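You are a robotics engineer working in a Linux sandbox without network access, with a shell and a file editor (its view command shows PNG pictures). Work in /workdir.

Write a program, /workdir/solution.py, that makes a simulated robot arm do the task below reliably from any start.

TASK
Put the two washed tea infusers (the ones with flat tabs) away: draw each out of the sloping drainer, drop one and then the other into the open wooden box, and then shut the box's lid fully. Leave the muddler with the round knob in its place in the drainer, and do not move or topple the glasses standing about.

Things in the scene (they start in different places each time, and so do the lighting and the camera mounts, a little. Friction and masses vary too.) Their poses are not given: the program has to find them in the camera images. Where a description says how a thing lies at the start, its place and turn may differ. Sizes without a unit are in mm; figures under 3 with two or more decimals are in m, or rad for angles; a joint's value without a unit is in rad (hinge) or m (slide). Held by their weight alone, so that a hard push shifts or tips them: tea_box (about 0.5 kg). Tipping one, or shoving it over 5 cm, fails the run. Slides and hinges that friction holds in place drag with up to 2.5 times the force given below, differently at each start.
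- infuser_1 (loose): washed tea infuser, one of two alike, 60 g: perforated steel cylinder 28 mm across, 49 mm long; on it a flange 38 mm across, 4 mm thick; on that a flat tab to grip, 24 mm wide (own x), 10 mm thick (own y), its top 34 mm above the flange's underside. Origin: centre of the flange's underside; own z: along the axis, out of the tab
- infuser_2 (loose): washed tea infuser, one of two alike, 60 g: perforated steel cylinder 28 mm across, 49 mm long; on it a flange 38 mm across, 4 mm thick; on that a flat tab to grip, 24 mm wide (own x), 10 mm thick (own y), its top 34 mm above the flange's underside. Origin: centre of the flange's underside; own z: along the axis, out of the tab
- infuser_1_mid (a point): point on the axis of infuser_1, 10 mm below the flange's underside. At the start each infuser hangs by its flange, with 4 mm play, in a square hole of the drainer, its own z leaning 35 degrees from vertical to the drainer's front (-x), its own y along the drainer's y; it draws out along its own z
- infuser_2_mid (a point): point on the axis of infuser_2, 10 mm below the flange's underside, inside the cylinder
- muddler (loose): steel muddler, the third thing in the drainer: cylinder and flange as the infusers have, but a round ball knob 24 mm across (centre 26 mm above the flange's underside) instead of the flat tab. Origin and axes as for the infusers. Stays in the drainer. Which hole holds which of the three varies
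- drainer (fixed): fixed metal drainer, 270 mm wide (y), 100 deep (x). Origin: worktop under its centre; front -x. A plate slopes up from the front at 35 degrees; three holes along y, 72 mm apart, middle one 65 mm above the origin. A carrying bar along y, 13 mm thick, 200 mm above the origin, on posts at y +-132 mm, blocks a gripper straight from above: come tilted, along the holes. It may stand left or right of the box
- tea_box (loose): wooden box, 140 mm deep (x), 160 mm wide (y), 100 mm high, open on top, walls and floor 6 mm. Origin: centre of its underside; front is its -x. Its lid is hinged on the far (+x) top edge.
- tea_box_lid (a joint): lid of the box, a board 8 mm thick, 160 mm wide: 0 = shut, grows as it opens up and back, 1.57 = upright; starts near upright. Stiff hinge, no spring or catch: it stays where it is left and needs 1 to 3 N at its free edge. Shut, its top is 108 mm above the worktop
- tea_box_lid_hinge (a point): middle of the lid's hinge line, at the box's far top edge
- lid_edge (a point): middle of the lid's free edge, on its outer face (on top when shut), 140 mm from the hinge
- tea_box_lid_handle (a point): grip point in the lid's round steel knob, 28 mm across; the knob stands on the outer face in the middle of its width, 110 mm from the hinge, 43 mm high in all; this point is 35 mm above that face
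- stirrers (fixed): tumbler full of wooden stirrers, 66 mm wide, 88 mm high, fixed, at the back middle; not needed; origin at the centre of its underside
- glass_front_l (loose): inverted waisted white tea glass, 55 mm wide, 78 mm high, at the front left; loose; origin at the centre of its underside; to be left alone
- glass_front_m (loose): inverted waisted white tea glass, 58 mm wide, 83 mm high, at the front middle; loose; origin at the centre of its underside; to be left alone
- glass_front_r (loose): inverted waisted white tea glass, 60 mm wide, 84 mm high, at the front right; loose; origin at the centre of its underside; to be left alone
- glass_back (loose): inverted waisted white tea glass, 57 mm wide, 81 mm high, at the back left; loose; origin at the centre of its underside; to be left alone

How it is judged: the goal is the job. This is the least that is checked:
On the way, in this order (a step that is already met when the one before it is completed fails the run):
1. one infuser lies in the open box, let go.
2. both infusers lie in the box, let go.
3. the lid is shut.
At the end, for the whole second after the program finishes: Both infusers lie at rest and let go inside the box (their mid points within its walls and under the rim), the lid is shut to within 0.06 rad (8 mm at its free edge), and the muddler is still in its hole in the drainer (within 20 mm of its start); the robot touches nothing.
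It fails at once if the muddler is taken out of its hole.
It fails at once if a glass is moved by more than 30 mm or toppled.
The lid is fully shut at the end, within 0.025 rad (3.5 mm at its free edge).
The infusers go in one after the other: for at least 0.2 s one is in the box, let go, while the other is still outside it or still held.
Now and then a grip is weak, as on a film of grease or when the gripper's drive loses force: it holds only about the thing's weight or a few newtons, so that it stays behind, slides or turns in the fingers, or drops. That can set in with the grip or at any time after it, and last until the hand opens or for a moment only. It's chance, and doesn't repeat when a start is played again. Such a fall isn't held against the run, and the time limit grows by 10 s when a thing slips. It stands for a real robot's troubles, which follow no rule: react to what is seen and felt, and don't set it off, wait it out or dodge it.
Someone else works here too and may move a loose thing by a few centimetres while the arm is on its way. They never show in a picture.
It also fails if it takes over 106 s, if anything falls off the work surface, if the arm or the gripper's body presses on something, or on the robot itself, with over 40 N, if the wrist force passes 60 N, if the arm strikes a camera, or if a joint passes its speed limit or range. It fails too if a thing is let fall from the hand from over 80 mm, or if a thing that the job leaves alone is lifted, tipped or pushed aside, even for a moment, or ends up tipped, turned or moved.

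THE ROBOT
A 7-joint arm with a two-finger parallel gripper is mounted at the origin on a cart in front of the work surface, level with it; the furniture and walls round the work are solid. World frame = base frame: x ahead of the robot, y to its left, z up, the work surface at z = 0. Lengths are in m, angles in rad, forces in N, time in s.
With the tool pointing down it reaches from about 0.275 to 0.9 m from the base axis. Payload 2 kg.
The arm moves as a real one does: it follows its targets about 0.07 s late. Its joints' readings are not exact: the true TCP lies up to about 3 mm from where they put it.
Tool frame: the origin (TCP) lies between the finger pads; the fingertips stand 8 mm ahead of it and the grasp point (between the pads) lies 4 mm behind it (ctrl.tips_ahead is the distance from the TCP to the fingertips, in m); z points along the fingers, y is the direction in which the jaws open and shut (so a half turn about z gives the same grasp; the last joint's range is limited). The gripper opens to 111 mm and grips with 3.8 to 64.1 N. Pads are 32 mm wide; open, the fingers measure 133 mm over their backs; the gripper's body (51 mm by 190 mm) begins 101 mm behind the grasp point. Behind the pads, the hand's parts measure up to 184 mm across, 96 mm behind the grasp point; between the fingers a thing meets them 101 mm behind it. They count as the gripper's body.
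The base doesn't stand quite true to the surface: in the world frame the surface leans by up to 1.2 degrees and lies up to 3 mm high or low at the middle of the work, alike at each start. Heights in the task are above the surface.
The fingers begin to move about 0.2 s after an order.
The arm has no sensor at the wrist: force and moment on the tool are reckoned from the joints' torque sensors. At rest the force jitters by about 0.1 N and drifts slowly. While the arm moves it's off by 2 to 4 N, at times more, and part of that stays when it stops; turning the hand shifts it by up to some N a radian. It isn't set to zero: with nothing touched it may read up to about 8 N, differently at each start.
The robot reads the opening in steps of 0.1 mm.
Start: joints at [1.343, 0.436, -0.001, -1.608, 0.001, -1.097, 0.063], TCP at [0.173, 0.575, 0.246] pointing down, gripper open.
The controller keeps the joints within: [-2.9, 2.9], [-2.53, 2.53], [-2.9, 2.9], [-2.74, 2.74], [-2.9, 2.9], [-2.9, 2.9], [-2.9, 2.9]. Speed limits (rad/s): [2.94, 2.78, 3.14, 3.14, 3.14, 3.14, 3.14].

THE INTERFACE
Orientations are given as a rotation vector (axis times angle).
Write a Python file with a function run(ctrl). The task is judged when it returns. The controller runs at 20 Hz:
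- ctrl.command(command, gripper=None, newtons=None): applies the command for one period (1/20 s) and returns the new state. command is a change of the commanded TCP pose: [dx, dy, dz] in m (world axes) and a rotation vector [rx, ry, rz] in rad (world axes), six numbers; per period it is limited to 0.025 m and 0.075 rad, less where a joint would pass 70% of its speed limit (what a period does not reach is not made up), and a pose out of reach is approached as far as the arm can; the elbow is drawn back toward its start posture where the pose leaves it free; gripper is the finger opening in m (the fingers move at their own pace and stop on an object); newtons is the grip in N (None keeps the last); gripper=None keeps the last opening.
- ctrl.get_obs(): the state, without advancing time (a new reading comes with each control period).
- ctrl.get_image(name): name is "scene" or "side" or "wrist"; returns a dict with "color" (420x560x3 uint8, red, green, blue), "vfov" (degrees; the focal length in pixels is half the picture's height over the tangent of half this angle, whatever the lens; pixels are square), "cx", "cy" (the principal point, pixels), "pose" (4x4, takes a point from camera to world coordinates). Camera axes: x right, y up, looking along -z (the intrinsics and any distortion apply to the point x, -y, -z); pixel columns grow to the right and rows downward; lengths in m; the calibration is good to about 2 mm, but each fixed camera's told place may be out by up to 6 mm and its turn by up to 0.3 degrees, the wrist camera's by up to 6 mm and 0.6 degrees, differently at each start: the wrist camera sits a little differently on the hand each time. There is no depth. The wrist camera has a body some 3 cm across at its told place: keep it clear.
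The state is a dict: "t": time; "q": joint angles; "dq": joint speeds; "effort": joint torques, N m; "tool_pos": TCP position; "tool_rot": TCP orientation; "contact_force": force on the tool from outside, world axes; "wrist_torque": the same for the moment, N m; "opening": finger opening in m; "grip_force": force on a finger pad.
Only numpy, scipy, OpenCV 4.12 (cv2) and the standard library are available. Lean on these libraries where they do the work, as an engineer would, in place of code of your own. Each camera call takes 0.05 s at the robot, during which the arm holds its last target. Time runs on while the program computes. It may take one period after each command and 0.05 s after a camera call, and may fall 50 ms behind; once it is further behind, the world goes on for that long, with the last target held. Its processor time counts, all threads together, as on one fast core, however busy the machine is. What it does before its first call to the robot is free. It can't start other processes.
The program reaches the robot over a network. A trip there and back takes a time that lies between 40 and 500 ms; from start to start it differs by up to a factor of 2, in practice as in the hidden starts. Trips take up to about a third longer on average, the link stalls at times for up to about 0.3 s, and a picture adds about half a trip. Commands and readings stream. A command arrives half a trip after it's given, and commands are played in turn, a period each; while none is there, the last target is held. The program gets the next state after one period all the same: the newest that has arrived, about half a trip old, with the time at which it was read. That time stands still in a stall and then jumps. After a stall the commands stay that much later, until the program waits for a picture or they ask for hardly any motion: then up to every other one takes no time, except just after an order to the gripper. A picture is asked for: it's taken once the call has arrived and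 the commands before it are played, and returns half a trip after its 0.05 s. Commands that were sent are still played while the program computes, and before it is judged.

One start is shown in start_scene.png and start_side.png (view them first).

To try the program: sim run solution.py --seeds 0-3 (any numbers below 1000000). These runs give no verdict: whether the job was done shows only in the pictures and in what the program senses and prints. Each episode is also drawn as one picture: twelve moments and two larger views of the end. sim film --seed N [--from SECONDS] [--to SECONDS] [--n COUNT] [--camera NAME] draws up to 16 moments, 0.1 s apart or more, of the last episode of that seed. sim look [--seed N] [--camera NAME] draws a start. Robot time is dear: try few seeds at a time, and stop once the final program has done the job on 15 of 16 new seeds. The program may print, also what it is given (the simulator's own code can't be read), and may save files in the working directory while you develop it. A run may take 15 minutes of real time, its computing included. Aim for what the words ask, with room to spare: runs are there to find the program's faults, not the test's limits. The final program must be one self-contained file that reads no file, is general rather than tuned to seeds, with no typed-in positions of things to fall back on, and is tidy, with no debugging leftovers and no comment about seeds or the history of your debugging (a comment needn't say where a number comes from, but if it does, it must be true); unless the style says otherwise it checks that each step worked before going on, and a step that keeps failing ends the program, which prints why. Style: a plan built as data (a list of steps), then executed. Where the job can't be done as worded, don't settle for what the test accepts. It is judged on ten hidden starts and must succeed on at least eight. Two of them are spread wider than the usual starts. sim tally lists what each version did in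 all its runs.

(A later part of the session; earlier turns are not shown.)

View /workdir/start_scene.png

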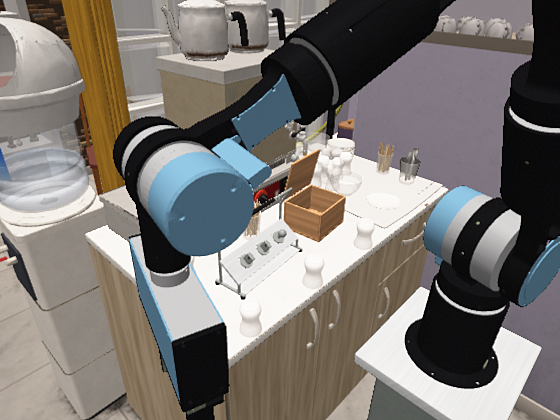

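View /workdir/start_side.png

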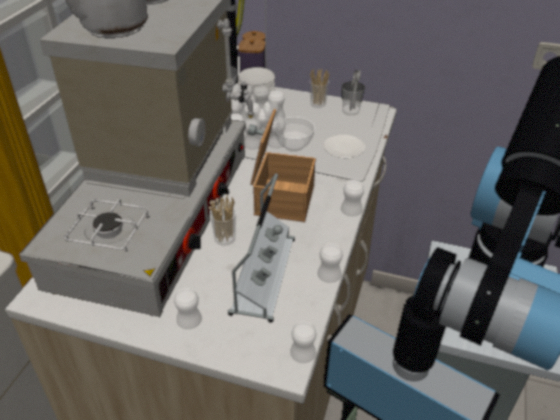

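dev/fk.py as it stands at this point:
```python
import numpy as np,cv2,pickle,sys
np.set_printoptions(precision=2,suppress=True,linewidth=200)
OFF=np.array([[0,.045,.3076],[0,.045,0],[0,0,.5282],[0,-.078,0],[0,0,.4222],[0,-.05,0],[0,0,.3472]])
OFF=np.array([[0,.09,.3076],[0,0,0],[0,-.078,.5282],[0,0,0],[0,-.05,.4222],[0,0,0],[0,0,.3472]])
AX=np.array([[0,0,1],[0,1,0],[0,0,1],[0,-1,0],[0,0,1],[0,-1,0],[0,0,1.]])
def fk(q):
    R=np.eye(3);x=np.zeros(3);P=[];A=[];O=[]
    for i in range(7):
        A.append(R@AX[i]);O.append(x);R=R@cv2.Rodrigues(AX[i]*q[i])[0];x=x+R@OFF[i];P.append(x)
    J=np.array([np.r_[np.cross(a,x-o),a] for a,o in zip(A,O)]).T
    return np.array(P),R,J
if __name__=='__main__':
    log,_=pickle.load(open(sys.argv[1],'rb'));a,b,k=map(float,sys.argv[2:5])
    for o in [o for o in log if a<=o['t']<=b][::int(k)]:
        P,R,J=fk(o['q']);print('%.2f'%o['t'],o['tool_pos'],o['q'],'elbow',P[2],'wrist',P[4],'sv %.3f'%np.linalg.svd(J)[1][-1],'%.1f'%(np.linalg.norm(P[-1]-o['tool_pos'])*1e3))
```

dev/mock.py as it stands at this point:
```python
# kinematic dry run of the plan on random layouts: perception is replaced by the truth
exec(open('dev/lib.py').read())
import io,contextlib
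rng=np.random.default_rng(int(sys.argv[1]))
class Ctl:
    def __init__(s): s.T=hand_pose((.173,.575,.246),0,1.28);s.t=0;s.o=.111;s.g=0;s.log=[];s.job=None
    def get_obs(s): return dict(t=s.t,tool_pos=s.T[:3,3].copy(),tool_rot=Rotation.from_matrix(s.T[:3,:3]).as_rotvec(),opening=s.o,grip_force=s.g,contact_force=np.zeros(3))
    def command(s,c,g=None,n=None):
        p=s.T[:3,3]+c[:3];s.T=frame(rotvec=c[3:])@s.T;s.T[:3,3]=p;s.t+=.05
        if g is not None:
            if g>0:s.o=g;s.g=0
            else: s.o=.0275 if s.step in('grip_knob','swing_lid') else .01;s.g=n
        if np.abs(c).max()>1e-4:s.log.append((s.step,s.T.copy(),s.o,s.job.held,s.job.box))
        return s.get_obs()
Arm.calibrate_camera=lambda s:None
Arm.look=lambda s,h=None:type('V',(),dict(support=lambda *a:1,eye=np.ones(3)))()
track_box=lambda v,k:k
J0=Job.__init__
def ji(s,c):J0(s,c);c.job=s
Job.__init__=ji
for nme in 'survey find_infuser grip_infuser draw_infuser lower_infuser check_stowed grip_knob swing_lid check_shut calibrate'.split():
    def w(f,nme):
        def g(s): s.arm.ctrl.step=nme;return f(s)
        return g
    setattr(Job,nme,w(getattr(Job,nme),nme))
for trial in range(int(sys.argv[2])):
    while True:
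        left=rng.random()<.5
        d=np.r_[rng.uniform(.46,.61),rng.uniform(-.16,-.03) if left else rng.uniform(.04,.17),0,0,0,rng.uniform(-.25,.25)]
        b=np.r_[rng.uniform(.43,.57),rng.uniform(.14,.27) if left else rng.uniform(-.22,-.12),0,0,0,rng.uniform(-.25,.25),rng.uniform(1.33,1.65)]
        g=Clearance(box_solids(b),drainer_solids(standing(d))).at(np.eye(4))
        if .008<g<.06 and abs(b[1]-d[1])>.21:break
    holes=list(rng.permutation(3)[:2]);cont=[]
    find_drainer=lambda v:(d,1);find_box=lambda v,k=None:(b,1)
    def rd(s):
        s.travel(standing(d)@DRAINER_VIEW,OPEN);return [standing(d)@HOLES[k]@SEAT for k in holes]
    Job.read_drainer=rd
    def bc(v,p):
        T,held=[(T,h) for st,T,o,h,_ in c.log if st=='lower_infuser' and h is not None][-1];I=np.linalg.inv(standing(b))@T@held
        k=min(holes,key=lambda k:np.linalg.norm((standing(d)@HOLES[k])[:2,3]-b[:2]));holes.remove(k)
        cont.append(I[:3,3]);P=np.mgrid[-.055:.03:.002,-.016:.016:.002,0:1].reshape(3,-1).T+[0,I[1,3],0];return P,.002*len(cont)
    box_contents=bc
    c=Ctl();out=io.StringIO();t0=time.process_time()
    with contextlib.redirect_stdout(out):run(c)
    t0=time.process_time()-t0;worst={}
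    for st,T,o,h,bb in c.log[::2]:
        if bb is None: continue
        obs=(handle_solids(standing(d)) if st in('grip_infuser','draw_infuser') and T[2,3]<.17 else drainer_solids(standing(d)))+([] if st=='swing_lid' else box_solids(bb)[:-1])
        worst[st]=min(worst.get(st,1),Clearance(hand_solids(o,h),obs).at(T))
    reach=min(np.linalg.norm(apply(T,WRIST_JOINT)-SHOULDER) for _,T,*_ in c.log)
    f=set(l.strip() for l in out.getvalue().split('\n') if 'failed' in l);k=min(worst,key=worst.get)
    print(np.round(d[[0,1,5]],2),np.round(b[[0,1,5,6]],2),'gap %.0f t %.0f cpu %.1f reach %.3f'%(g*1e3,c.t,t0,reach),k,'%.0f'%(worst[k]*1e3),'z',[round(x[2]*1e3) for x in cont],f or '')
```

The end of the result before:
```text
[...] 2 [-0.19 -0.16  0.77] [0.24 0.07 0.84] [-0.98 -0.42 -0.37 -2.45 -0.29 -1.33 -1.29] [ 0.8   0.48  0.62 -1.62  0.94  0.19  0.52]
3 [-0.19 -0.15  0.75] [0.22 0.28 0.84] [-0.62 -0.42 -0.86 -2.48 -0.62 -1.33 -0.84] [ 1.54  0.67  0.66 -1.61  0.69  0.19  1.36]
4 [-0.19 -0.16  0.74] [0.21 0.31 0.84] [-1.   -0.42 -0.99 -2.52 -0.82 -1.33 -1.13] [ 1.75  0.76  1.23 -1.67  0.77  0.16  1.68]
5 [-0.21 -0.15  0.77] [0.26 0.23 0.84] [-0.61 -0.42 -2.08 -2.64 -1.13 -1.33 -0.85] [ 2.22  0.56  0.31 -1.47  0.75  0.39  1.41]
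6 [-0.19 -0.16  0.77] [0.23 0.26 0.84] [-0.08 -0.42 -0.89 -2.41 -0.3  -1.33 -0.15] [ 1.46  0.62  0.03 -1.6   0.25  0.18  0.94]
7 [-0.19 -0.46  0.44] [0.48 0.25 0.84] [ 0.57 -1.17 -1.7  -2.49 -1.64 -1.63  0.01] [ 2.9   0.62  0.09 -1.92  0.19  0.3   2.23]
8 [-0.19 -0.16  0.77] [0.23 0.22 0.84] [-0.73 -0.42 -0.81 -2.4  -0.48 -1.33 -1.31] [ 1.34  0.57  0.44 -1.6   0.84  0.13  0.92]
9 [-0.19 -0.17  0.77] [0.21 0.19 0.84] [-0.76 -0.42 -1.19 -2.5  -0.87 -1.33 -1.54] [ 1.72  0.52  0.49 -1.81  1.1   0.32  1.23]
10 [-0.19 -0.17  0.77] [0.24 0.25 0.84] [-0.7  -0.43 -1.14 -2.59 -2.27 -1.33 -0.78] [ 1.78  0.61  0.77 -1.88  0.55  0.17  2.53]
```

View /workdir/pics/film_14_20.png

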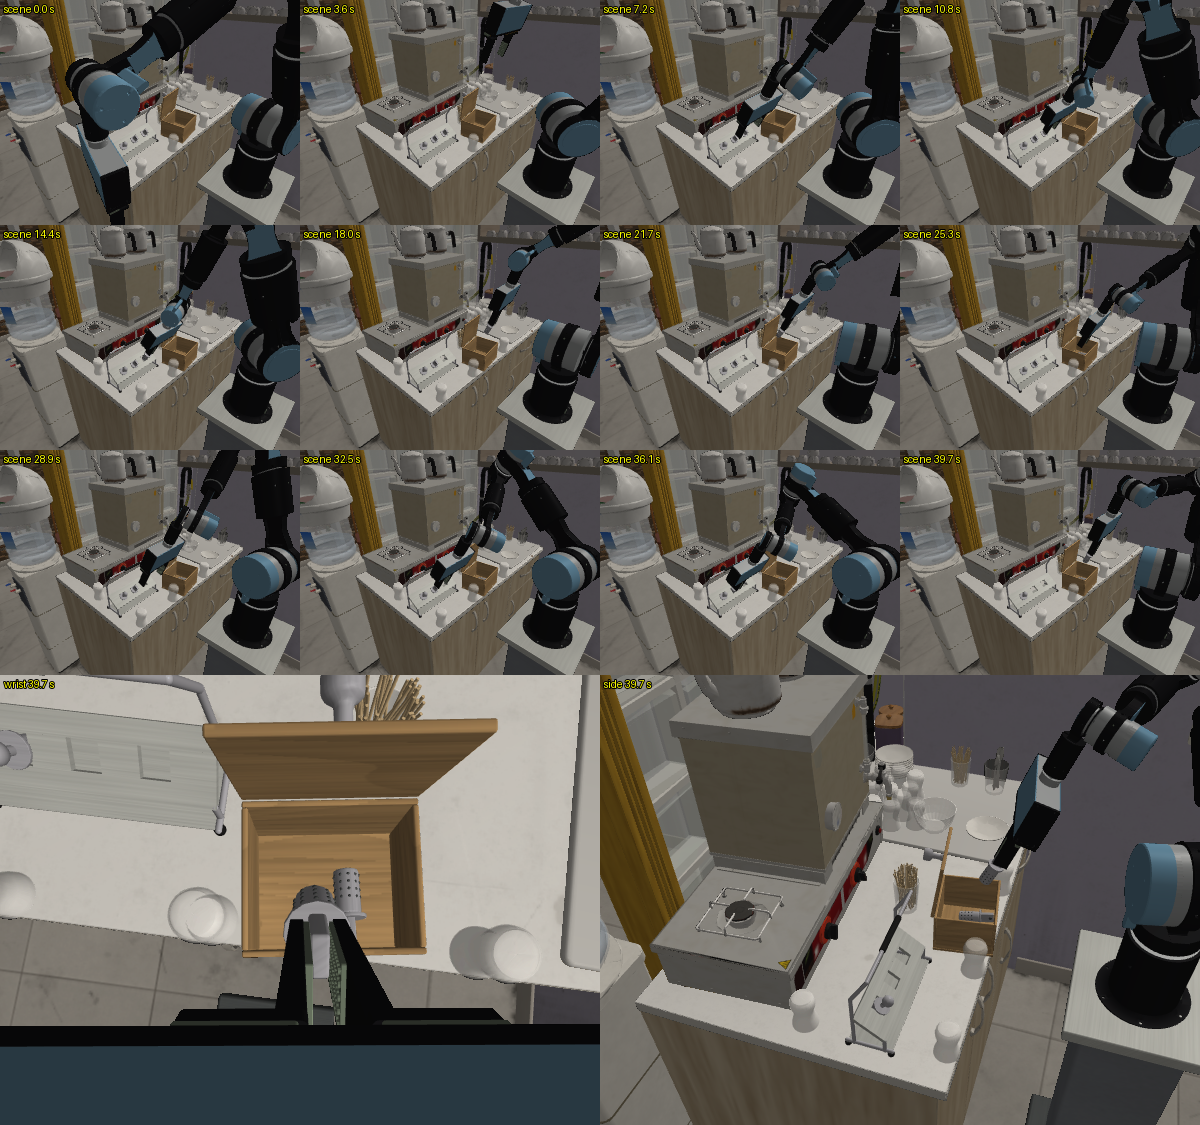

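```bash
cd /workdir; cat > dev/ik.py <<'E'
import sys;sys.path.insert(0,'dev')
from fk import *
from scipy.spatial.transform import Rotation as Rot
Q0=np.array([1.343,.436,-.001,-1.608,.001,-1.097,.063]);VM=np.array([2.94,2.78,3.14,3.14,3.14,3.14,3.14])*.7*.05
LIM=np.array([2.9,2.53,2.9,2.74,2.9,2.9,2.9])
if __name__=='__main__':
  # null-space drift while the hand stands still
  for k in 0,4,7,10,5:
    log,_=pickle.load(open(f'data/r{k}.pkl','rb'));rows=[]
    for i in range(0,len(log)-8,4):
        w=log[max(0,i-10):i+8]
        if all(np.abs(o['cmd']).max()<1e-6 for o in w) and .3<log[i+7]['t']-log[i]['t']<.42:
            a,b=log[i],log[i+7];q=(a['q']+b['q'])/2;J=fk(q)[2];n=np.linalg.svd(J)[2][-1]
            v=(b['q']-a['q'])/(b['t']-a['t']);e=n@(Q0-q);rows.append((a['t'],n@v,e,n@v/e,np.abs(v).max(),np.abs(n).max()))
    print(k);print(np.round(rows,3)[:14].T.tolist())
E
python3 dev/ik.py
```

```text
0
[[6.792, 6.983, 11.267, 19.85, 29.475, 29.692, 38.683, 41.292, 46.717, 51.925, 56.225, 59.025, 60.433], [-0.09, -0.088, -0.12, -0.01, -0.072, -0.065, -0.014, 0.067, 0.025, -0.015, -0.03, -0.078, -0.029], [-0.855, -0.847, -0.118, -0.328, 0.3, 0.317, -0.411, -0.285, -0.43, -0.439, -0.521, -0.57, -0.459], [0.106, 0.104, 1.016, 0.03, -0.239, -0.204, 0.033, -0.234, -0.058, 0.035, 0.058, 0.136, 0.062], [0.051, 0.051, 0.082, 0.007, 0.045, 0.041, 0.009, 0.038, 0.015, 0.01, 0.021, 0.055, 0.022], [0.605, 0.592, 0.684, 0.701, 0.636, 0.636, 0.701, 0.59, 0.642, 0.69, 0.66, 0.707, 0.691]]
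4
[[6.358, 6.55, 6.758, 15.467, 15.667, 31.067, 31.258, 35.65, 40.65, 40.85, 42.25, 42.442, 47.217, 63.075], [0.124, 0.113, 0.1, 0.27, 0.253, -0.029, -0.023, 0.203, -0.509, 0.483, 0.32, 0.301, -0.265, 0.159], [-0.202, -0.23, -0.26, 1.011, 0.972, 0.551, 0.557, 1.176, -1.674, 1.613, 1.195, 1.146, -1.407, -0.099], [-0.614, -0.489, -0.385, 0.267, 0.26, -0.052, -0.041, 0.172, 0.304, 0.299, 0.268, 0.263, 0.189, -1.614], [0.073, 0.064, 0.057, 0.194, 0.182, 0.02, 0.014, 0.144, 0.369, 0.352, 0.233, 0.219, 0.185, 0.089], [0.566, 0.568, 0.571, 0.723, 0.723, 0.607, 0.607, 0.711, 0.726, 0.73, 0.729, 0.728, 0.701, 0.584]]
7
[[6.75, 6.967, 7.158, 9.908, 10.125, 17.8, 24.225, 29.375, 29.6], [-0.194, -0.181, -0.172, -0.552, -0.498, 0.346, -0.206, 0.075, 0.075], [-0.949, -0.935, -0.922, -1.43, -1.301, 0.71, -0.883, 0.545, 0.484], [0.205, 0.193, 0.187, 0.386, 0.383, 0.488, 0.234, 0.138, 0.154], [0.132, 0.121, 0.117, 0.36, 0.331, 0.201, 0.13, 0.047, 0.045], [0.684, 0.679, 0.674, 0.651, 0.664, 0.553, 0.627, 0.568, 0.577]]
10
[[6.9, 7.133, 11.633, 11.833, 24.542, 28.967, 33.55, 43.567, 51.692, 57.267], [0.084, 0.102, 0.108, 0.1, -0.149, -0.009, 0.077, -0.522, 0.024, -0.085], [-0.157, -0.177, 0.654, 0.637, -0.787, 0.494, 0.642, -1.56, -0.499, -0.485], [-0.534, -0.576, 0.164, 0.158, 0.189, -0.017, 0.12, 0.335, -0.047, 0.175], [0.045, 0.055, 0.077, 0.072, 0.106, 0.012, 0.055, 0.361, 0.015, 0.06], [0.541, 0.542, 0.717, 0.716, 0.701, 0.554, 0.714, 0.691, 0.64, 0.715]]
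5
[[6.058, 6.258, 8.658, 8.858, 12.033, 15.85, 16.058, 18.742, 18.933, 21.725, 28.0, 28.175, 34.708, 34.9], [0.085, 0.083, -0.251, -0.24, -0.226, -0.083, -0.08, -0.452, -0.413, -0.14, -0.16, -0.121, 0.256, 0.236], [0.746, 0.747, -1.318, -1.261, -0.407, -0.753, -0.746, -1.221, -1.12, -0.371, -0.375, -0.326, 0.201, 0.138], [0.114, 0.111, 0.19, 0.19, 0.555, 0.111, 0.107, 0.37, 0.369, 0.376, 0.427, 0.371, 1.272, 1.714], [0.059, 0.058, 0.127, 0.12, 0.131, 0.064, 0.057, 0.302, 0.278, 0.097, 0.107, 0.081, 0.153, 0.144], [0.705, 0.706, 0.506, 0.5, 0.579, 0.703, 0.702, 0.669, 0.674, 0.699, 0.674, 0.67, 0.605, 0.612]]
```

```bash
cd /workdir; cat > dev/ik2.py <<'E'
from ik import *
np.set_printoptions(precision=3)
A=[];y=[];still=[];QQ=[]
for k in range(11):
    log,_=pickle.load(open(f'data/r{k}.pkl','rb'))
    for i in range(10,len(log)-8,3):
        a,b=log[i],log[i+5]
        if not(.2<b['t']-a['t']<.3 and a['t']-log[i-6]['t']<.4):continue
        q=(a['q']+b['q'])/2;n=np.linalg.svd(fk(q)[2])[2][-1];v=(b['q']-a['q'])/(b['t']-a['t'])
        A.append(np.r_[n*(Q0-q),n]);y.append(n@v);still.append(np.linalg.norm(b['tool_pos']-a['tool_pos'])<.002);QQ.append(q)
A=np.array(A);y=np.array(y);still=np.array(still)
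for m in still,~still:
  for cols in slice(0,7),slice(0,14):
    x=np.linalg.lstsq(A[m][:,cols],y[m],rcond=None)[0];print(m.sum(),x,(A[m][:,cols]@x-y[m]).std(),y[m].std())
E
python3 dev/ik2.py
```

```text
753 [-0.013  0.639  0.721  0.906  0.29   0.074  0.155] 0.05663809666365529 0.17704619364019436
753 [ 0.079  1.034  0.507  1.209  0.401 -0.261  0.153 -0.446 -0.965 -0.488 -0.167 -0.217 -0.022 -0.266] 0.04935672212296265 0.17704619364019436
2357 [-0.036  0.657  0.766  1.018  0.186 -0.122  0.16 ] 0.08509753300713968 0.16100365817509513
2357 [ 0.022  0.983  0.443  0.772  0.322 -0.303  0.152 -0.34  -0.695 -0.331  0.491 -0.626 -0.175 -0.593] 0.07764042872071358 0.16100365817509513
```

```bash
cd /workdir; cat > dev/ik3.py <<'E'
from ik import *
from scipy.optimize import least_squares
np.set_printoptions(precision=3)
def bfk(q):
    n=len(q);R=np.tile(np.eye(3),(n,1,1));x=np.zeros((n,3));A=[];O=[]
    for i in range(7):
        A.append(R@AX[i]);O.append(x);R=R@Rot.from_rotvec(q[:,i:i+1]*AX[i]).as_matrix();x=x+R@OFF[i]
    A=np.stack(A,1);O=np.stack(O,1)
    return x,R,np.concatenate([np.cross(A,x[:,None]-O),A],2).transpose(0,2,1)
segs=[]
for k in range(11):
    log,ims=pickle.load(open(f'data/r{k}.pkl','rb'));t=np.array([o['t'] for o in log]);idx=[np.searchsorted(t,x[2]['t']-1e-6) for x in ims]
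    for j in range(len(ims)-1):
        c=np.array([o['cmd'] for o in log[idx[j]:idx[j+1]]])
        if 0<len(c)<=140 and not(k==5 and j>14): segs.append((ims[j][2]['q'],c,ims[j+1][2]['q'],k,j))
L=max(len(s[1]) for s in segs);C=np.zeros((len(segs),L,6));M=np.zeros((len(segs),L),bool)
for i,s in enumerate(segs):C[i,:len(s[1])]=s[1];M[i,:len(s[1])]=1
def sim(W,lam,rw=1,jw=np.ones(7)):
    q=np.array([s[0] for s in segs]);S=np.r_[1,1,1,rw,rw,rw]
    for t in range(L):
        x,R,J=bfk(q);xt=x+C[:,t,:3];Rt=Rot.from_rotvec(C[:,t,3:]).as_matrix()@R;p=q.copy()
        for it in range(3):
            if it:x,R,J=bfk(p)
            e=np.c_[xt-x,Rot.from_matrix(Rt@R.transpose(0,2,1)).as_rotvec()]*S;Js=J*S[:,None];JT=Js.transpose(0,2,1)*jw[:,None]
            Ji=JT@np.linalg.inv(Js@JT+lam**2*np.eye(6));d=(Ji@e[...,None])[...,0]
            if it==0:
                z=W*(Q0-p)*.05;d+=z-(Ji@Js@z[...,None])[...,0]
            p=p+d
        d=p-q;d/=np.maximum(1,(abs(d)/VM).max(1))[:,None];q=np.clip(q+d*M[:,t,None],-LIM,LIM)
    return q
if __name__=='__main__':
    E=np.array([s[2] for s in segs]);print(len(segs))
    r=least_squares(lambda x:(sim(x[:7],x[7])-E).ravel(),np.r_[0,.6,.7,.9,.3,0,.15,.01],loss='soft_l1',f_scale=.03,max_nfev=15,diff_step=None);print(r.x,np.abs(r.fun).mean(),np.sort(np.abs(r.fun.reshape(-1,7)).max(1))[-12:])
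E
time python3 dev/ik3.py
```

```text
97
[0.023 1.146 0.865 0.182 0.618 1.458 0.147 0.   ] 0.011636337637469815 [0.077 0.077 0.078 0.08  0.08  0.083 0.083 0.087 0.088 0.094 0.11  0.13 ]

real	0m36.303s
user	0m36.670s
sys	0m0.144s
```

```bash
cd /workdir; cat > dev/ik4.py <<'E'
from ik3 import *
E=np.array([s[2] for s in segs])
def go(name,f,x0):
    r=least_squares(lambda x:(f(x)-E).ravel(),x0,loss='soft_l1',f_scale=.03,max_nfev=12);print(name,r.x,np.abs(r.fun).mean(),np.sort(np.abs(r.fun.reshape(-1,7)).max(1))[-5:],flush=True)
k=int(sys.argv[1])
if k==0: go('mid',lambda x:sim(x[0]*np.r_[0,1,1,1,1,1,0],1e-3),[.8]);go('mid+',lambda x:sim(np.r_[x[1],[x[0]]*5,x[1]],1e-3),[.8,.1])
if k==1: go('free',lambda x:sim(np.r_[0,x[0],x[1],0,x[2],x[3],x[4]],1e-3),[1,.9,.6,1.4,.15])
if k==2: go('jw',lambda x:sim(np.r_[0,x[0],x[1],0,x[2],x[3],x[4]],1e-3,1,np.r_[1,x[5],x[6],1,x[7],x[8],x[9]]),[1,.9,.6,1.4,.15,1,1,1,1,1])
if k==3: go('lam',lambda x:sim(np.r_[0,x[0],x[1],0,x[2],x[3],x[4]],x[5],x[6]),[1,.9,.6,1.4,.15,.02,.5])
E
for k in 0 1 2 3; do OPENBLAS_NUM_THREADS=1 python3 dev/ik4.py $k & done; wait
```

```text
mid [0.741] 0.01375425787221694 [0.161 0.166 0.168 0.173 0.174]
mid+ [ 0.75  -0.009] 0.013948210297652459 [0.159 0.163 0.166 0.17  0.171]
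free [1.73  0.855 0.626 1.685 0.15 ] 0.011895246707454234 [0.081 0.101 0.113 0.143 0.299]
lam [ 1.706  0.841  0.652  1.66   0.137 -0.     1.084] 0.011829768288510924 [0.083 0.1   0.12  0.145 0.301]
jw [2.346 0.791 0.287 0.729 0.442 1.514 0.918 0.475 0.417 2.637] 0.008337920100335282 [0.05  0.085 0.11  0.115 0.203]
```

```bash
cd /workdir; python3 - <<'E'
s=open('dev/mock.py').read()
s=s.replace("import io,contextlib","import io,contextlib,os\nimport ik")
a=s.index("class Ctl");b=s.index("Arm.calibrate_camera")
s=s[:a]+'''F=np.diag([-1.,-1,1]);W=np.r_[0,1,1,1,1,1,0]
def tool(q):
    P,R,J=ik.fk(q);T=np.eye(4);T[:3,:3]=R@F;T[:3,3]=P[-1];return T,J,P[2]
class Ctl:
    def __init__(s):
        s.q=ik.Q0.copy();s.T=tool(s.q)[0];s.t=0;s.o=.111;s.g=0;s.log=[];s.job=None;s.Q=[];s.E=[];s.clip=[];s.k=rng.uniform(.68,.85);s.hist=[s.now()]*int(rng.integers(3,8))
    def now(s): return dict(t=s.t,q=s.q.copy(),tool_pos=s.T[:3,3].copy(),tool_rot=Rotation.from_matrix(s.T[:3,:3]).as_rotvec(),opening=s.o,grip_force=s.g,contact_force=np.zeros(3))
    def get_obs(s): return s.hist[0]
    def command(s,c,g=None,n=None):
        G=frame(rotvec=c[3:])@s.T;G[:3,3]=s.T[:3,3]+c[:3];s.t+=.05;p=s.q.copy()
        for it in range(2):
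            T,J,_=tool(p);Ji=J.T@np.linalg.inv(J@J.T+1e-6*np.eye(6));d=Ji@change(T,G)
            if it==0:z=s.k*W*(ik.Q0-p)*.05;d+=z-Ji@J@z
            p=p+d
        d=p-s.q;s.q=np.clip(s.q+d/max(1,(abs(d)/ik.VM).max()),-ik.LIM,ik.LIM);s.T,_,e=tool(s.q);s.Q.append(s.q);s.E.append(e);s.clip.append((s.step,np.linalg.norm(change(s.T,G)[:3])))
        if g is not None:
            if g>0:s.o=g;s.g=0
            else: s.o=.0275 if s.step in('grip_knob','swing_lid') else .01;s.g=n
        if np.abs(c).max()>1e-4:s.log.append((s.step,s.T.copy(),s.o,s.job.held,s.job.box))
        s.hist=s.hist[1:]+[s.now()]
        return s.get_obs()
'''+s[b:]
s=s.replace("rng.uniform(.04,.17)","rng.uniform(.04,.21)").replace("rng.uniform(.14,.27) if left else rng.uniform(-.22,-.12)","rng.uniform(.10,.27) if left else rng.uniform(-.22,-.07)").replace("rng.uniform(.43,.57)","rng.uniform(.41,.57)").replace("if .008<g<.06 and abs(b[1]-d[1])>.21","if .008<g and abs(b[1]-d[1])>.23")
s=s.replace("c.log[::2]","c.log[::6]")
s=s.replace("    print(np.round(d[","""    Q=np.array(c.Q[50:]);E=np.array(c.E[50:]);cl=Counter()
    for st,v in c.clip:cl[st]+=v
    print('q3 %.2f q7 %.2f ey %.2f %.2f ez %.2f'%(abs(Q[:,2]).max(),abs(Q[:,6]).max(),E[:,1].min(),E[:,1].max(),E[:,2].min()),'clip %.0f %.0f %.0f'%(sum(cl.values())*1e3,(cl['grip_infuser']+cl['draw_infuser'])*1e3,cl['swing_lid']*1e3),end=' ')
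    print(np.round(d[""")
s=s.replace("    while True:\n        left","    rng=np.random.default_rng([int(sys.argv[1]),trial])\n    while True:\n        left")
open('dev/mock.py','w').write(s)
E
cat > dev/mk.sh <<'E'
for k in 0 1 2 3; do OMP_NUM_THREADS=1 OPENBLAS_NUM_THREADS=1 python3 dev/mock.py $k ${1:-25} > data/o$k.txt & done; wait; cat data/o[0-3].txt | sort -k2 -n -r > data/all.txt; head -${2:-30} data/all.txt; awk '{for(i=1;i<NF;i++)if($i=="t"){s+=$(i+1);if($(i+1)>m)m=$(i+1)}}END{print "n",NR,"mean t",s/NR,"max",m}' data/all.txt; grep failed data/all.txt
E
time bash dev/mk.sh
```

```text
q3 2.90 q7 2.67 ey -0.36 0.19 ez 0.72 clip 315 53 0 [ 0.49  0.12 -0.11] [ 0.47 -0.16  0.04  1.36] gap 49 t 43 cpu 2.0 reach 0.301 draw_infuser -13 z [66] {"failed: a pose is out of the arm's reach"}
q3 2.89 q7 2.55 ey -0.38 0.15 ez 0.70 clip 585 40 0 [0.49 0.12 0.08] [ 0.47 -0.13 -0.06  1.64] gap 29 t 44 cpu 2.1 reach 0.314 draw_infuser -10 z [69] {"failed: a pose is out of the arm's reach"}
q3 2.82 q7 2.69 ey -0.29 0.03 ez 0.70 clip 701 0 0 [0.48 0.11 0.01] [ 0.48 -0.13  0.12  1.64] gap 15 t 30 cpu 2.4 reach 0.293 find_infuser -6 z [] {"failed: a pose is out of the arm's reach"}
q3 2.72 q7 2.90 ey -0.19 0.37 ez 0.66 clip 198 132 0 [ 0.48 -0.1  -0.06] [ 0.41  0.24 -0.06  1.62] gap 100 t 57 cpu 2.5 reach 0.299 grip_knob 11 z [66, 69] 
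q3 2.40 q7 2.44 ey -0.19 0.28 ez 0.76 clip 29 0 4 [ 0.51 -0.09 -0.05] [ 0.5   0.16 -0.24  1.48] gap 19 t 44 cpu 3.1 reach 0.320 draw_infuser 13 z [66, 66] 
q3 2.38 q7 2.86 ey -0.18 0.32 ez 0.74 clip 80 74 0 [ 0.5  -0.08 -0.09] [ 0.51  0.19 -0.15  1.52] gap 51 t 47 cpu 2.3 reach 0.312 draw_infuser 12 z [66, 66] 
q3 2.27 q7 2.90 ey -0.18 0.42 ez 0.64 clip 35 34 1 [ 0.48 -0.11 -0.19] [ 0.57  0.24 -0.15  1.57] gap 100 t 46 cpu 2.4 reach 0.300 draw_infuser 8 z [66, 66] 
q3 2.24 q7 1.32 ey -0.47 0.20 ez 0.57 clip 55 52 0 [ 0.6   0.06 -0.04] [ 0.41 -0.22  0.24  1.47] gap 95 t 46 cpu 3.0 reach 0.267 draw_infuser 13 z [66, 66] 
q3 1.79 q7 2.27 ey -0.48 0.27 ez 0.55 clip 1344 0 0 [ 0.57  0.13 -0.24] [ 0.46 -0.15  0.23  1.33] gap 56 t 54 cpu 6.3 reach 0.330 find_infuser -8 z [66] {"failed: a pose is out of the arm's reach"}
q3 1.79 q7 2.09 ey -0.51 0.29 ez 0.48 clip 53 0 0 [ 0.5  -0.15  0.14] [ 0.57  0.17 -0.24  1.4 ] gap 93 t 48 cpu 4.8 reach 0.314 lower_infuser 7 z [66, 66] 
q3 1.78 q7 2.23 ey -0.51 -0.11 ez 0.49 clip 173 36 25 [ 0.49 -0.16  0.24] [0.46 0.2  0.13 1.38] gap 100 t 51 cpu 3.7 reach 0.310 lower_infuser 2 z [66, 66] 
q3 1.77 q7 2.15 ey -0.43 0.20 ez 0.58 clip 1609 0 0 [ 0.57  0.19 -0.02] [ 0.45 -0.08 -0.05  1.39] gap 61 t 55 cpu 2.9 reach 0.311 find_infuser -4 z [66] {"failed: a pose is out of the arm's reach"}
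q3 1.74 q7 1.69 ey -0.51 0.19 ez 0.48 clip 27 0 0 [ 0.49 -0.12  0.23] [0.55 0.2  0.19 1.57] gap 78 t 44 cpu 3.7 reach 0.301 grip_knob 13 z [66, 66] 
q3 1.73 q7 2.32 ey -0.51 0.34 ez 0.48 clip 68 0 0 [ 0.47 -0.13  0.21] [ 0.47  0.2  -0.01  1.62] gap 100 t 49 cpu 4.3 reach 0.328 grip_knob 11 z [66, 66] 
q3 1.71 q7 2.17 ey -0.51 0.31 ez 0.48 clip 32 22 0 [ 0.48 -0.14  0.25] [0.42 0.17 0.03 1.64] gap 81 t 48 cpu 3.2 reach 0.282 grip_knob 10 z [66, 66] 
q3 1.71 q7 1.93 ey -0.51 -0.08 ez 0.48 clip 754 0 0 [ 0.5  -0.16  0.09] [0.49 0.24 0.2  1.49] gap 100 t 72 cpu 4.8 reach 0.348 lower_infuser -4 z [66, 66] {"failed: a pose is out of the arm's reach", 'failed: the lid is not shut'}
q3 1.70 q7 1.97 ey -0.48 0.08 ez 0.56 clip 417 15 0 [0.54 0.18 0.23] [ 0.42 -0.18  0.14  1.33] gap 100 t 48 cpu 3.4 reach 0.286 find_infuser 14 z [66] {"failed: a pose is out of the arm's reach"}
q3 1.68 q7 2.90 ey -0.18 0.04 ez 0.78 clip 985 0 0 [ 0.49  0.1  -0.07] [ 0.49 -0.18  0.18  1.43] gap 44 t 53 cpu 4.3 reach 0.298 find_infuser -6 z [] {"failed: a pose is out of the arm's reach"}
q3 1.68 q7 1.83 ey -0.48 0.06 ez 0.53 clip 24 24 0 [0.52 0.08 0.14] [ 0.44 -0.19  0.1   1.37] gap 43 t 45 cpu 3.9 reach 0.232 lower_infuser 16 z [67, 66] 
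q3 1.67 q7 2.59 ey -0.18 0.18 ez 0.78 clip 427 0 0 [ 0.49  0.11 -0.03] [ 0.53 -0.19  0.09  1.59] gap 77 t 28 cpu 2.1 reach 0.305 find_infuser -5 z [] {"failed: a pose is out of the arm's reach"}
q3 1.62 q7 2.90 ey -0.18 0.04 ez 0.73 clip 607 0 0 [ 0.48  0.11 -0.05] [ 0.5  -0.16  0.11  1.54] gap 50 t 28 cpu 3.0 reach 0.293 find_infuser -10 z [] {"failed: a pose is out of the arm's reach", 'failed: there is no clear way for the hand'}
q3 1.62 q7 2.24 ey -0.19 0.30 ez 0.75 clip 48 10 0 [ 0.57 -0.07  0.16] [ 0.46  0.25 -0.2   1.4 ] gap 96 t 47 cpu 3.5 reach 0.301 draw_infuser 13 z [66, 66] 
q3 1.46 q7 2.90 ey -0.19 0.14 ez 0.75 clip 366 231 0 [0.47 0.11 0.11] [ 0.43 -0.15  0.12  1.59] gap 30 t 51 cpu 3.2 reach 0.288 draw_infuser -12 z [66, 66] 
q3 1.37 q7 2.33 ey -0.19 0.33 ez 0.72 clip 40 32 0 [ 0.54 -0.11 -0.07] [ 0.43  0.2  -0.2   1.53] gap 80 t 47 cpu 3.4 reach 0.297 grip_knob 14 z [66, 66] 
q3 1.37 q7 2.31 ey -0.19 0.26 ez 0.75 clip 129 64 0 [ 0.47 -0.1   0.03] [ 0.54  0.21 -0.01  1.45] gap 93 t 50 cpu 3.6 reach 0.274 grip_knob 16 z [66, 66] 
q3 1.28 q7 2.68 ey -0.18 0.05 ez 0.78 clip 734 0 0 [ 0.48  0.13 -0.05] [ 0.43 -0.11 -0.12  1.5 ] gap 30 t 45 cpu 3.8 reach 0.298 find_infuser -6 z [] {"failed: a pose is out of the arm's reach"}
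q3 1.27 q7 2.17 ey -0.19 0.14 ez 0.77 clip 50 0 10 [0.59 0.1  0.06] [ 0.52 -0.13 -0.11  1.5 ] gap 20 t 45 cpu 3.2 reach 0.333 grip_knob 15 z [66, 66] 
q3 1.21 q7 2.70 ey -0.19 0.05 ez 0.77 clip 753 0 0 [0.46 0.17 0.02] [ 0.46 -0.1  -0.1   1.48] gap 47 t 45 cpu 4.6 reach 0.293 find_infuser -6 z [] {"failed: a pose is out of the arm's reach"}
q3 1.21 q7 2.41 ey -0.19 0.33 ez 0.73 clip 39 6 0 [ 0.51 -0.12 -0.05] [0.43 0.21 0.09 1.64] gap 100 t 48 cpu 3.3 reach 0.303 grip_knob 10 z [66, 66] 
q3 1.21 q7 2.27 ey -0.19 0.22 ez 0.78 clip 101 32 0 [ 0.47 -0.12  0.02] [0.44 0.12 0.07 1.44] gap 22 t 47 cpu 2.8 reach 0.264 grip_knob 16 z [66, 66] 
n 100 mean t 43.84 max 72
q3 2.90 q7 2.67 ey -0.36 0.19 ez 0.72 clip 315 53 0 [ 0.49  0.12 -0.11] [ 0.47 -0.16  0.04  1.36] gap 49 t 43 cpu 2.0 reach 0.301 draw_infuser -13 z [66] {"failed: a pose is out of the arm's reach"}
q3 2.89 q7 2.55 ey -0.38 0.15 ez 0.70 clip 585 40 0 [0.49 0.12 0.08] [ 0.47 -0.13 -0.06  1.64] gap 29 t 44 cpu 2.1 reach 0.314 draw_infuser -10 z [69] {"failed: a pose is out of the arm's reach"}
q3 2.82 q7 2.69 ey -0.29 0.03 ez 0.70 clip 701 0 0 [0.48 0.11 0.01] [ 0.48 -0.13  0.12  1.64] gap 15 t 30 cpu 2.4 reach 0.293 find_infuser -6 z [] {"failed: a pose is out of the arm's reach"}
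q3 1.79 q7 2.27 ey -0.48 0.27 ez 0.55 clip 1344 0 0 [ 0.57  0.13 -0.24] [ 0.46 -0.15  0.23  1.33] gap 56 t 54 cpu 6.3 reach 0.330 find_infuser -8 z [66] {"failed: a pose is out of the arm's reach"}
q3 1.77 q7 2.15 ey -0.43 0.20 ez 0.58 clip 1609 0 0 [ 0.57  0.19 -0.02] [ 0.45 -0.08 -0.05  1.39] gap 61 t 55 cpu 2.9 reach 0.311 find_infuser -4 z [66] {"failed: a pose is out of the arm's reach"}
q3 1.71 q7 1.93 ey -0.51 -0.08 ez 0.48 clip 754 0 0 [ 0.5  -0.16  0.09] [0.49 0.24 0.2  1.49] gap 100 t 72 cpu 4.8 reach 0.348 lower_infuser -4 z [66, 66] {"failed: a pose is out of the arm's reach", 'failed: the lid is not shut'}
q3 1.70 q7 1.97 ey -0.48 0.08 ez 0.56 clip 417 15 0 [0.54 0.18 0.23] [ 0.42 -0.18  0.14  1.33] gap 100 t 48 cpu 3.4 reach 0.286 find_infuser 14 z [66] {"failed: a pose is out of the arm's reach"}
q3 1.68 q7 2.90 ey -0.18 0.04 ez 0.78 clip 985 0 0 [ 0.49  0.1  -0.07] [ 0.49 -0.18  0.18  1.43] gap 44 t 53 cpu 4.3 reach 0.298 find_infuser -6 z [] {"failed: a pose is out of the arm's reach"}
q3 1.67 q7 2.59 ey -0.18 0.18 ez 0.78 clip 427 0 0 [ 0.49  0.11 -0.03] [ 0.53 -0.19  0.09  1.59] gap 77 t 28 cpu 2.1 reach 0.305 find_infuser -5 z [] {"failed: a pose is out of the arm's reach"}
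q3 1.62 q7 2.90 ey -0.18 0.04 ez 0.73 clip 607 0 0 [ 0.48  0.11 -0.05] [ 0.5  -0.16  0.11  1.54] gap 50 t 28 cpu 3.0 reach 0.293 find_infuser -10 z [] {"failed: a pose is out of the arm's reach", 'failed: there is no clear way for the hand'}
q3 1.28 q7 2.68 ey -0.18 0.05 ez 0.78 clip 734 0 0 [ 0.48  0.13 -0.05] [ 0.43 -0.11 -0.12  1.5 ] gap 30 t 45 cpu 3.8 reach 0.298 find_infuser -6 z [] {"failed: a pose is out of the arm's reach"}
q3 1.21 q7 2.70 ey -0.19 0.05 ez 0.77 clip 753 0 0 [0.46 0.17 0.02] [ 0.46 -0.1  -0.1   1.48] gap 47 t 45 cpu 4.6 reach 0.293 find_infuser -6 z [] {"failed: a pose is out of the arm's reach"}
q3 0.72 q7 0.64 ey -0.18 0.04 ez 0.78 clip 0 0 0 [ 0.55 -0.14 -0.11] [ 0.43  0.11 -0.12  1.55] gap 31 t 7 cpu 0.7 reach 0.369 find_infuser 73 z [] {'failed: there is no room to grip the infuser'}
q3 0.57 q7 0.59 ey -0.19 0.04 ez 0.78 clip 0 0 0 [ 0.52 -0.08 -0.18] [ 0.43  0.16 -0.19  1.45] gap 13 t 6 cpu 0.7 reach 0.333 find_infuser 65 z [] {'failed: there is no room to grip the infuser'}
q3 0.50 q7 0.59 ey -0.19 0.07 ez 0.78 clip 0 0 0 [ 0.59 -0.06 -0.24] [ 0.5   0.17 -0.16  1.61] gap 18 t 7 cpu 3.6 reach 0.390 find_infuser 73 z [] {'failed: there is no clear way for the hand'}

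real	1m29.401s
user	5m32.797s
sys	0m0.434s
```

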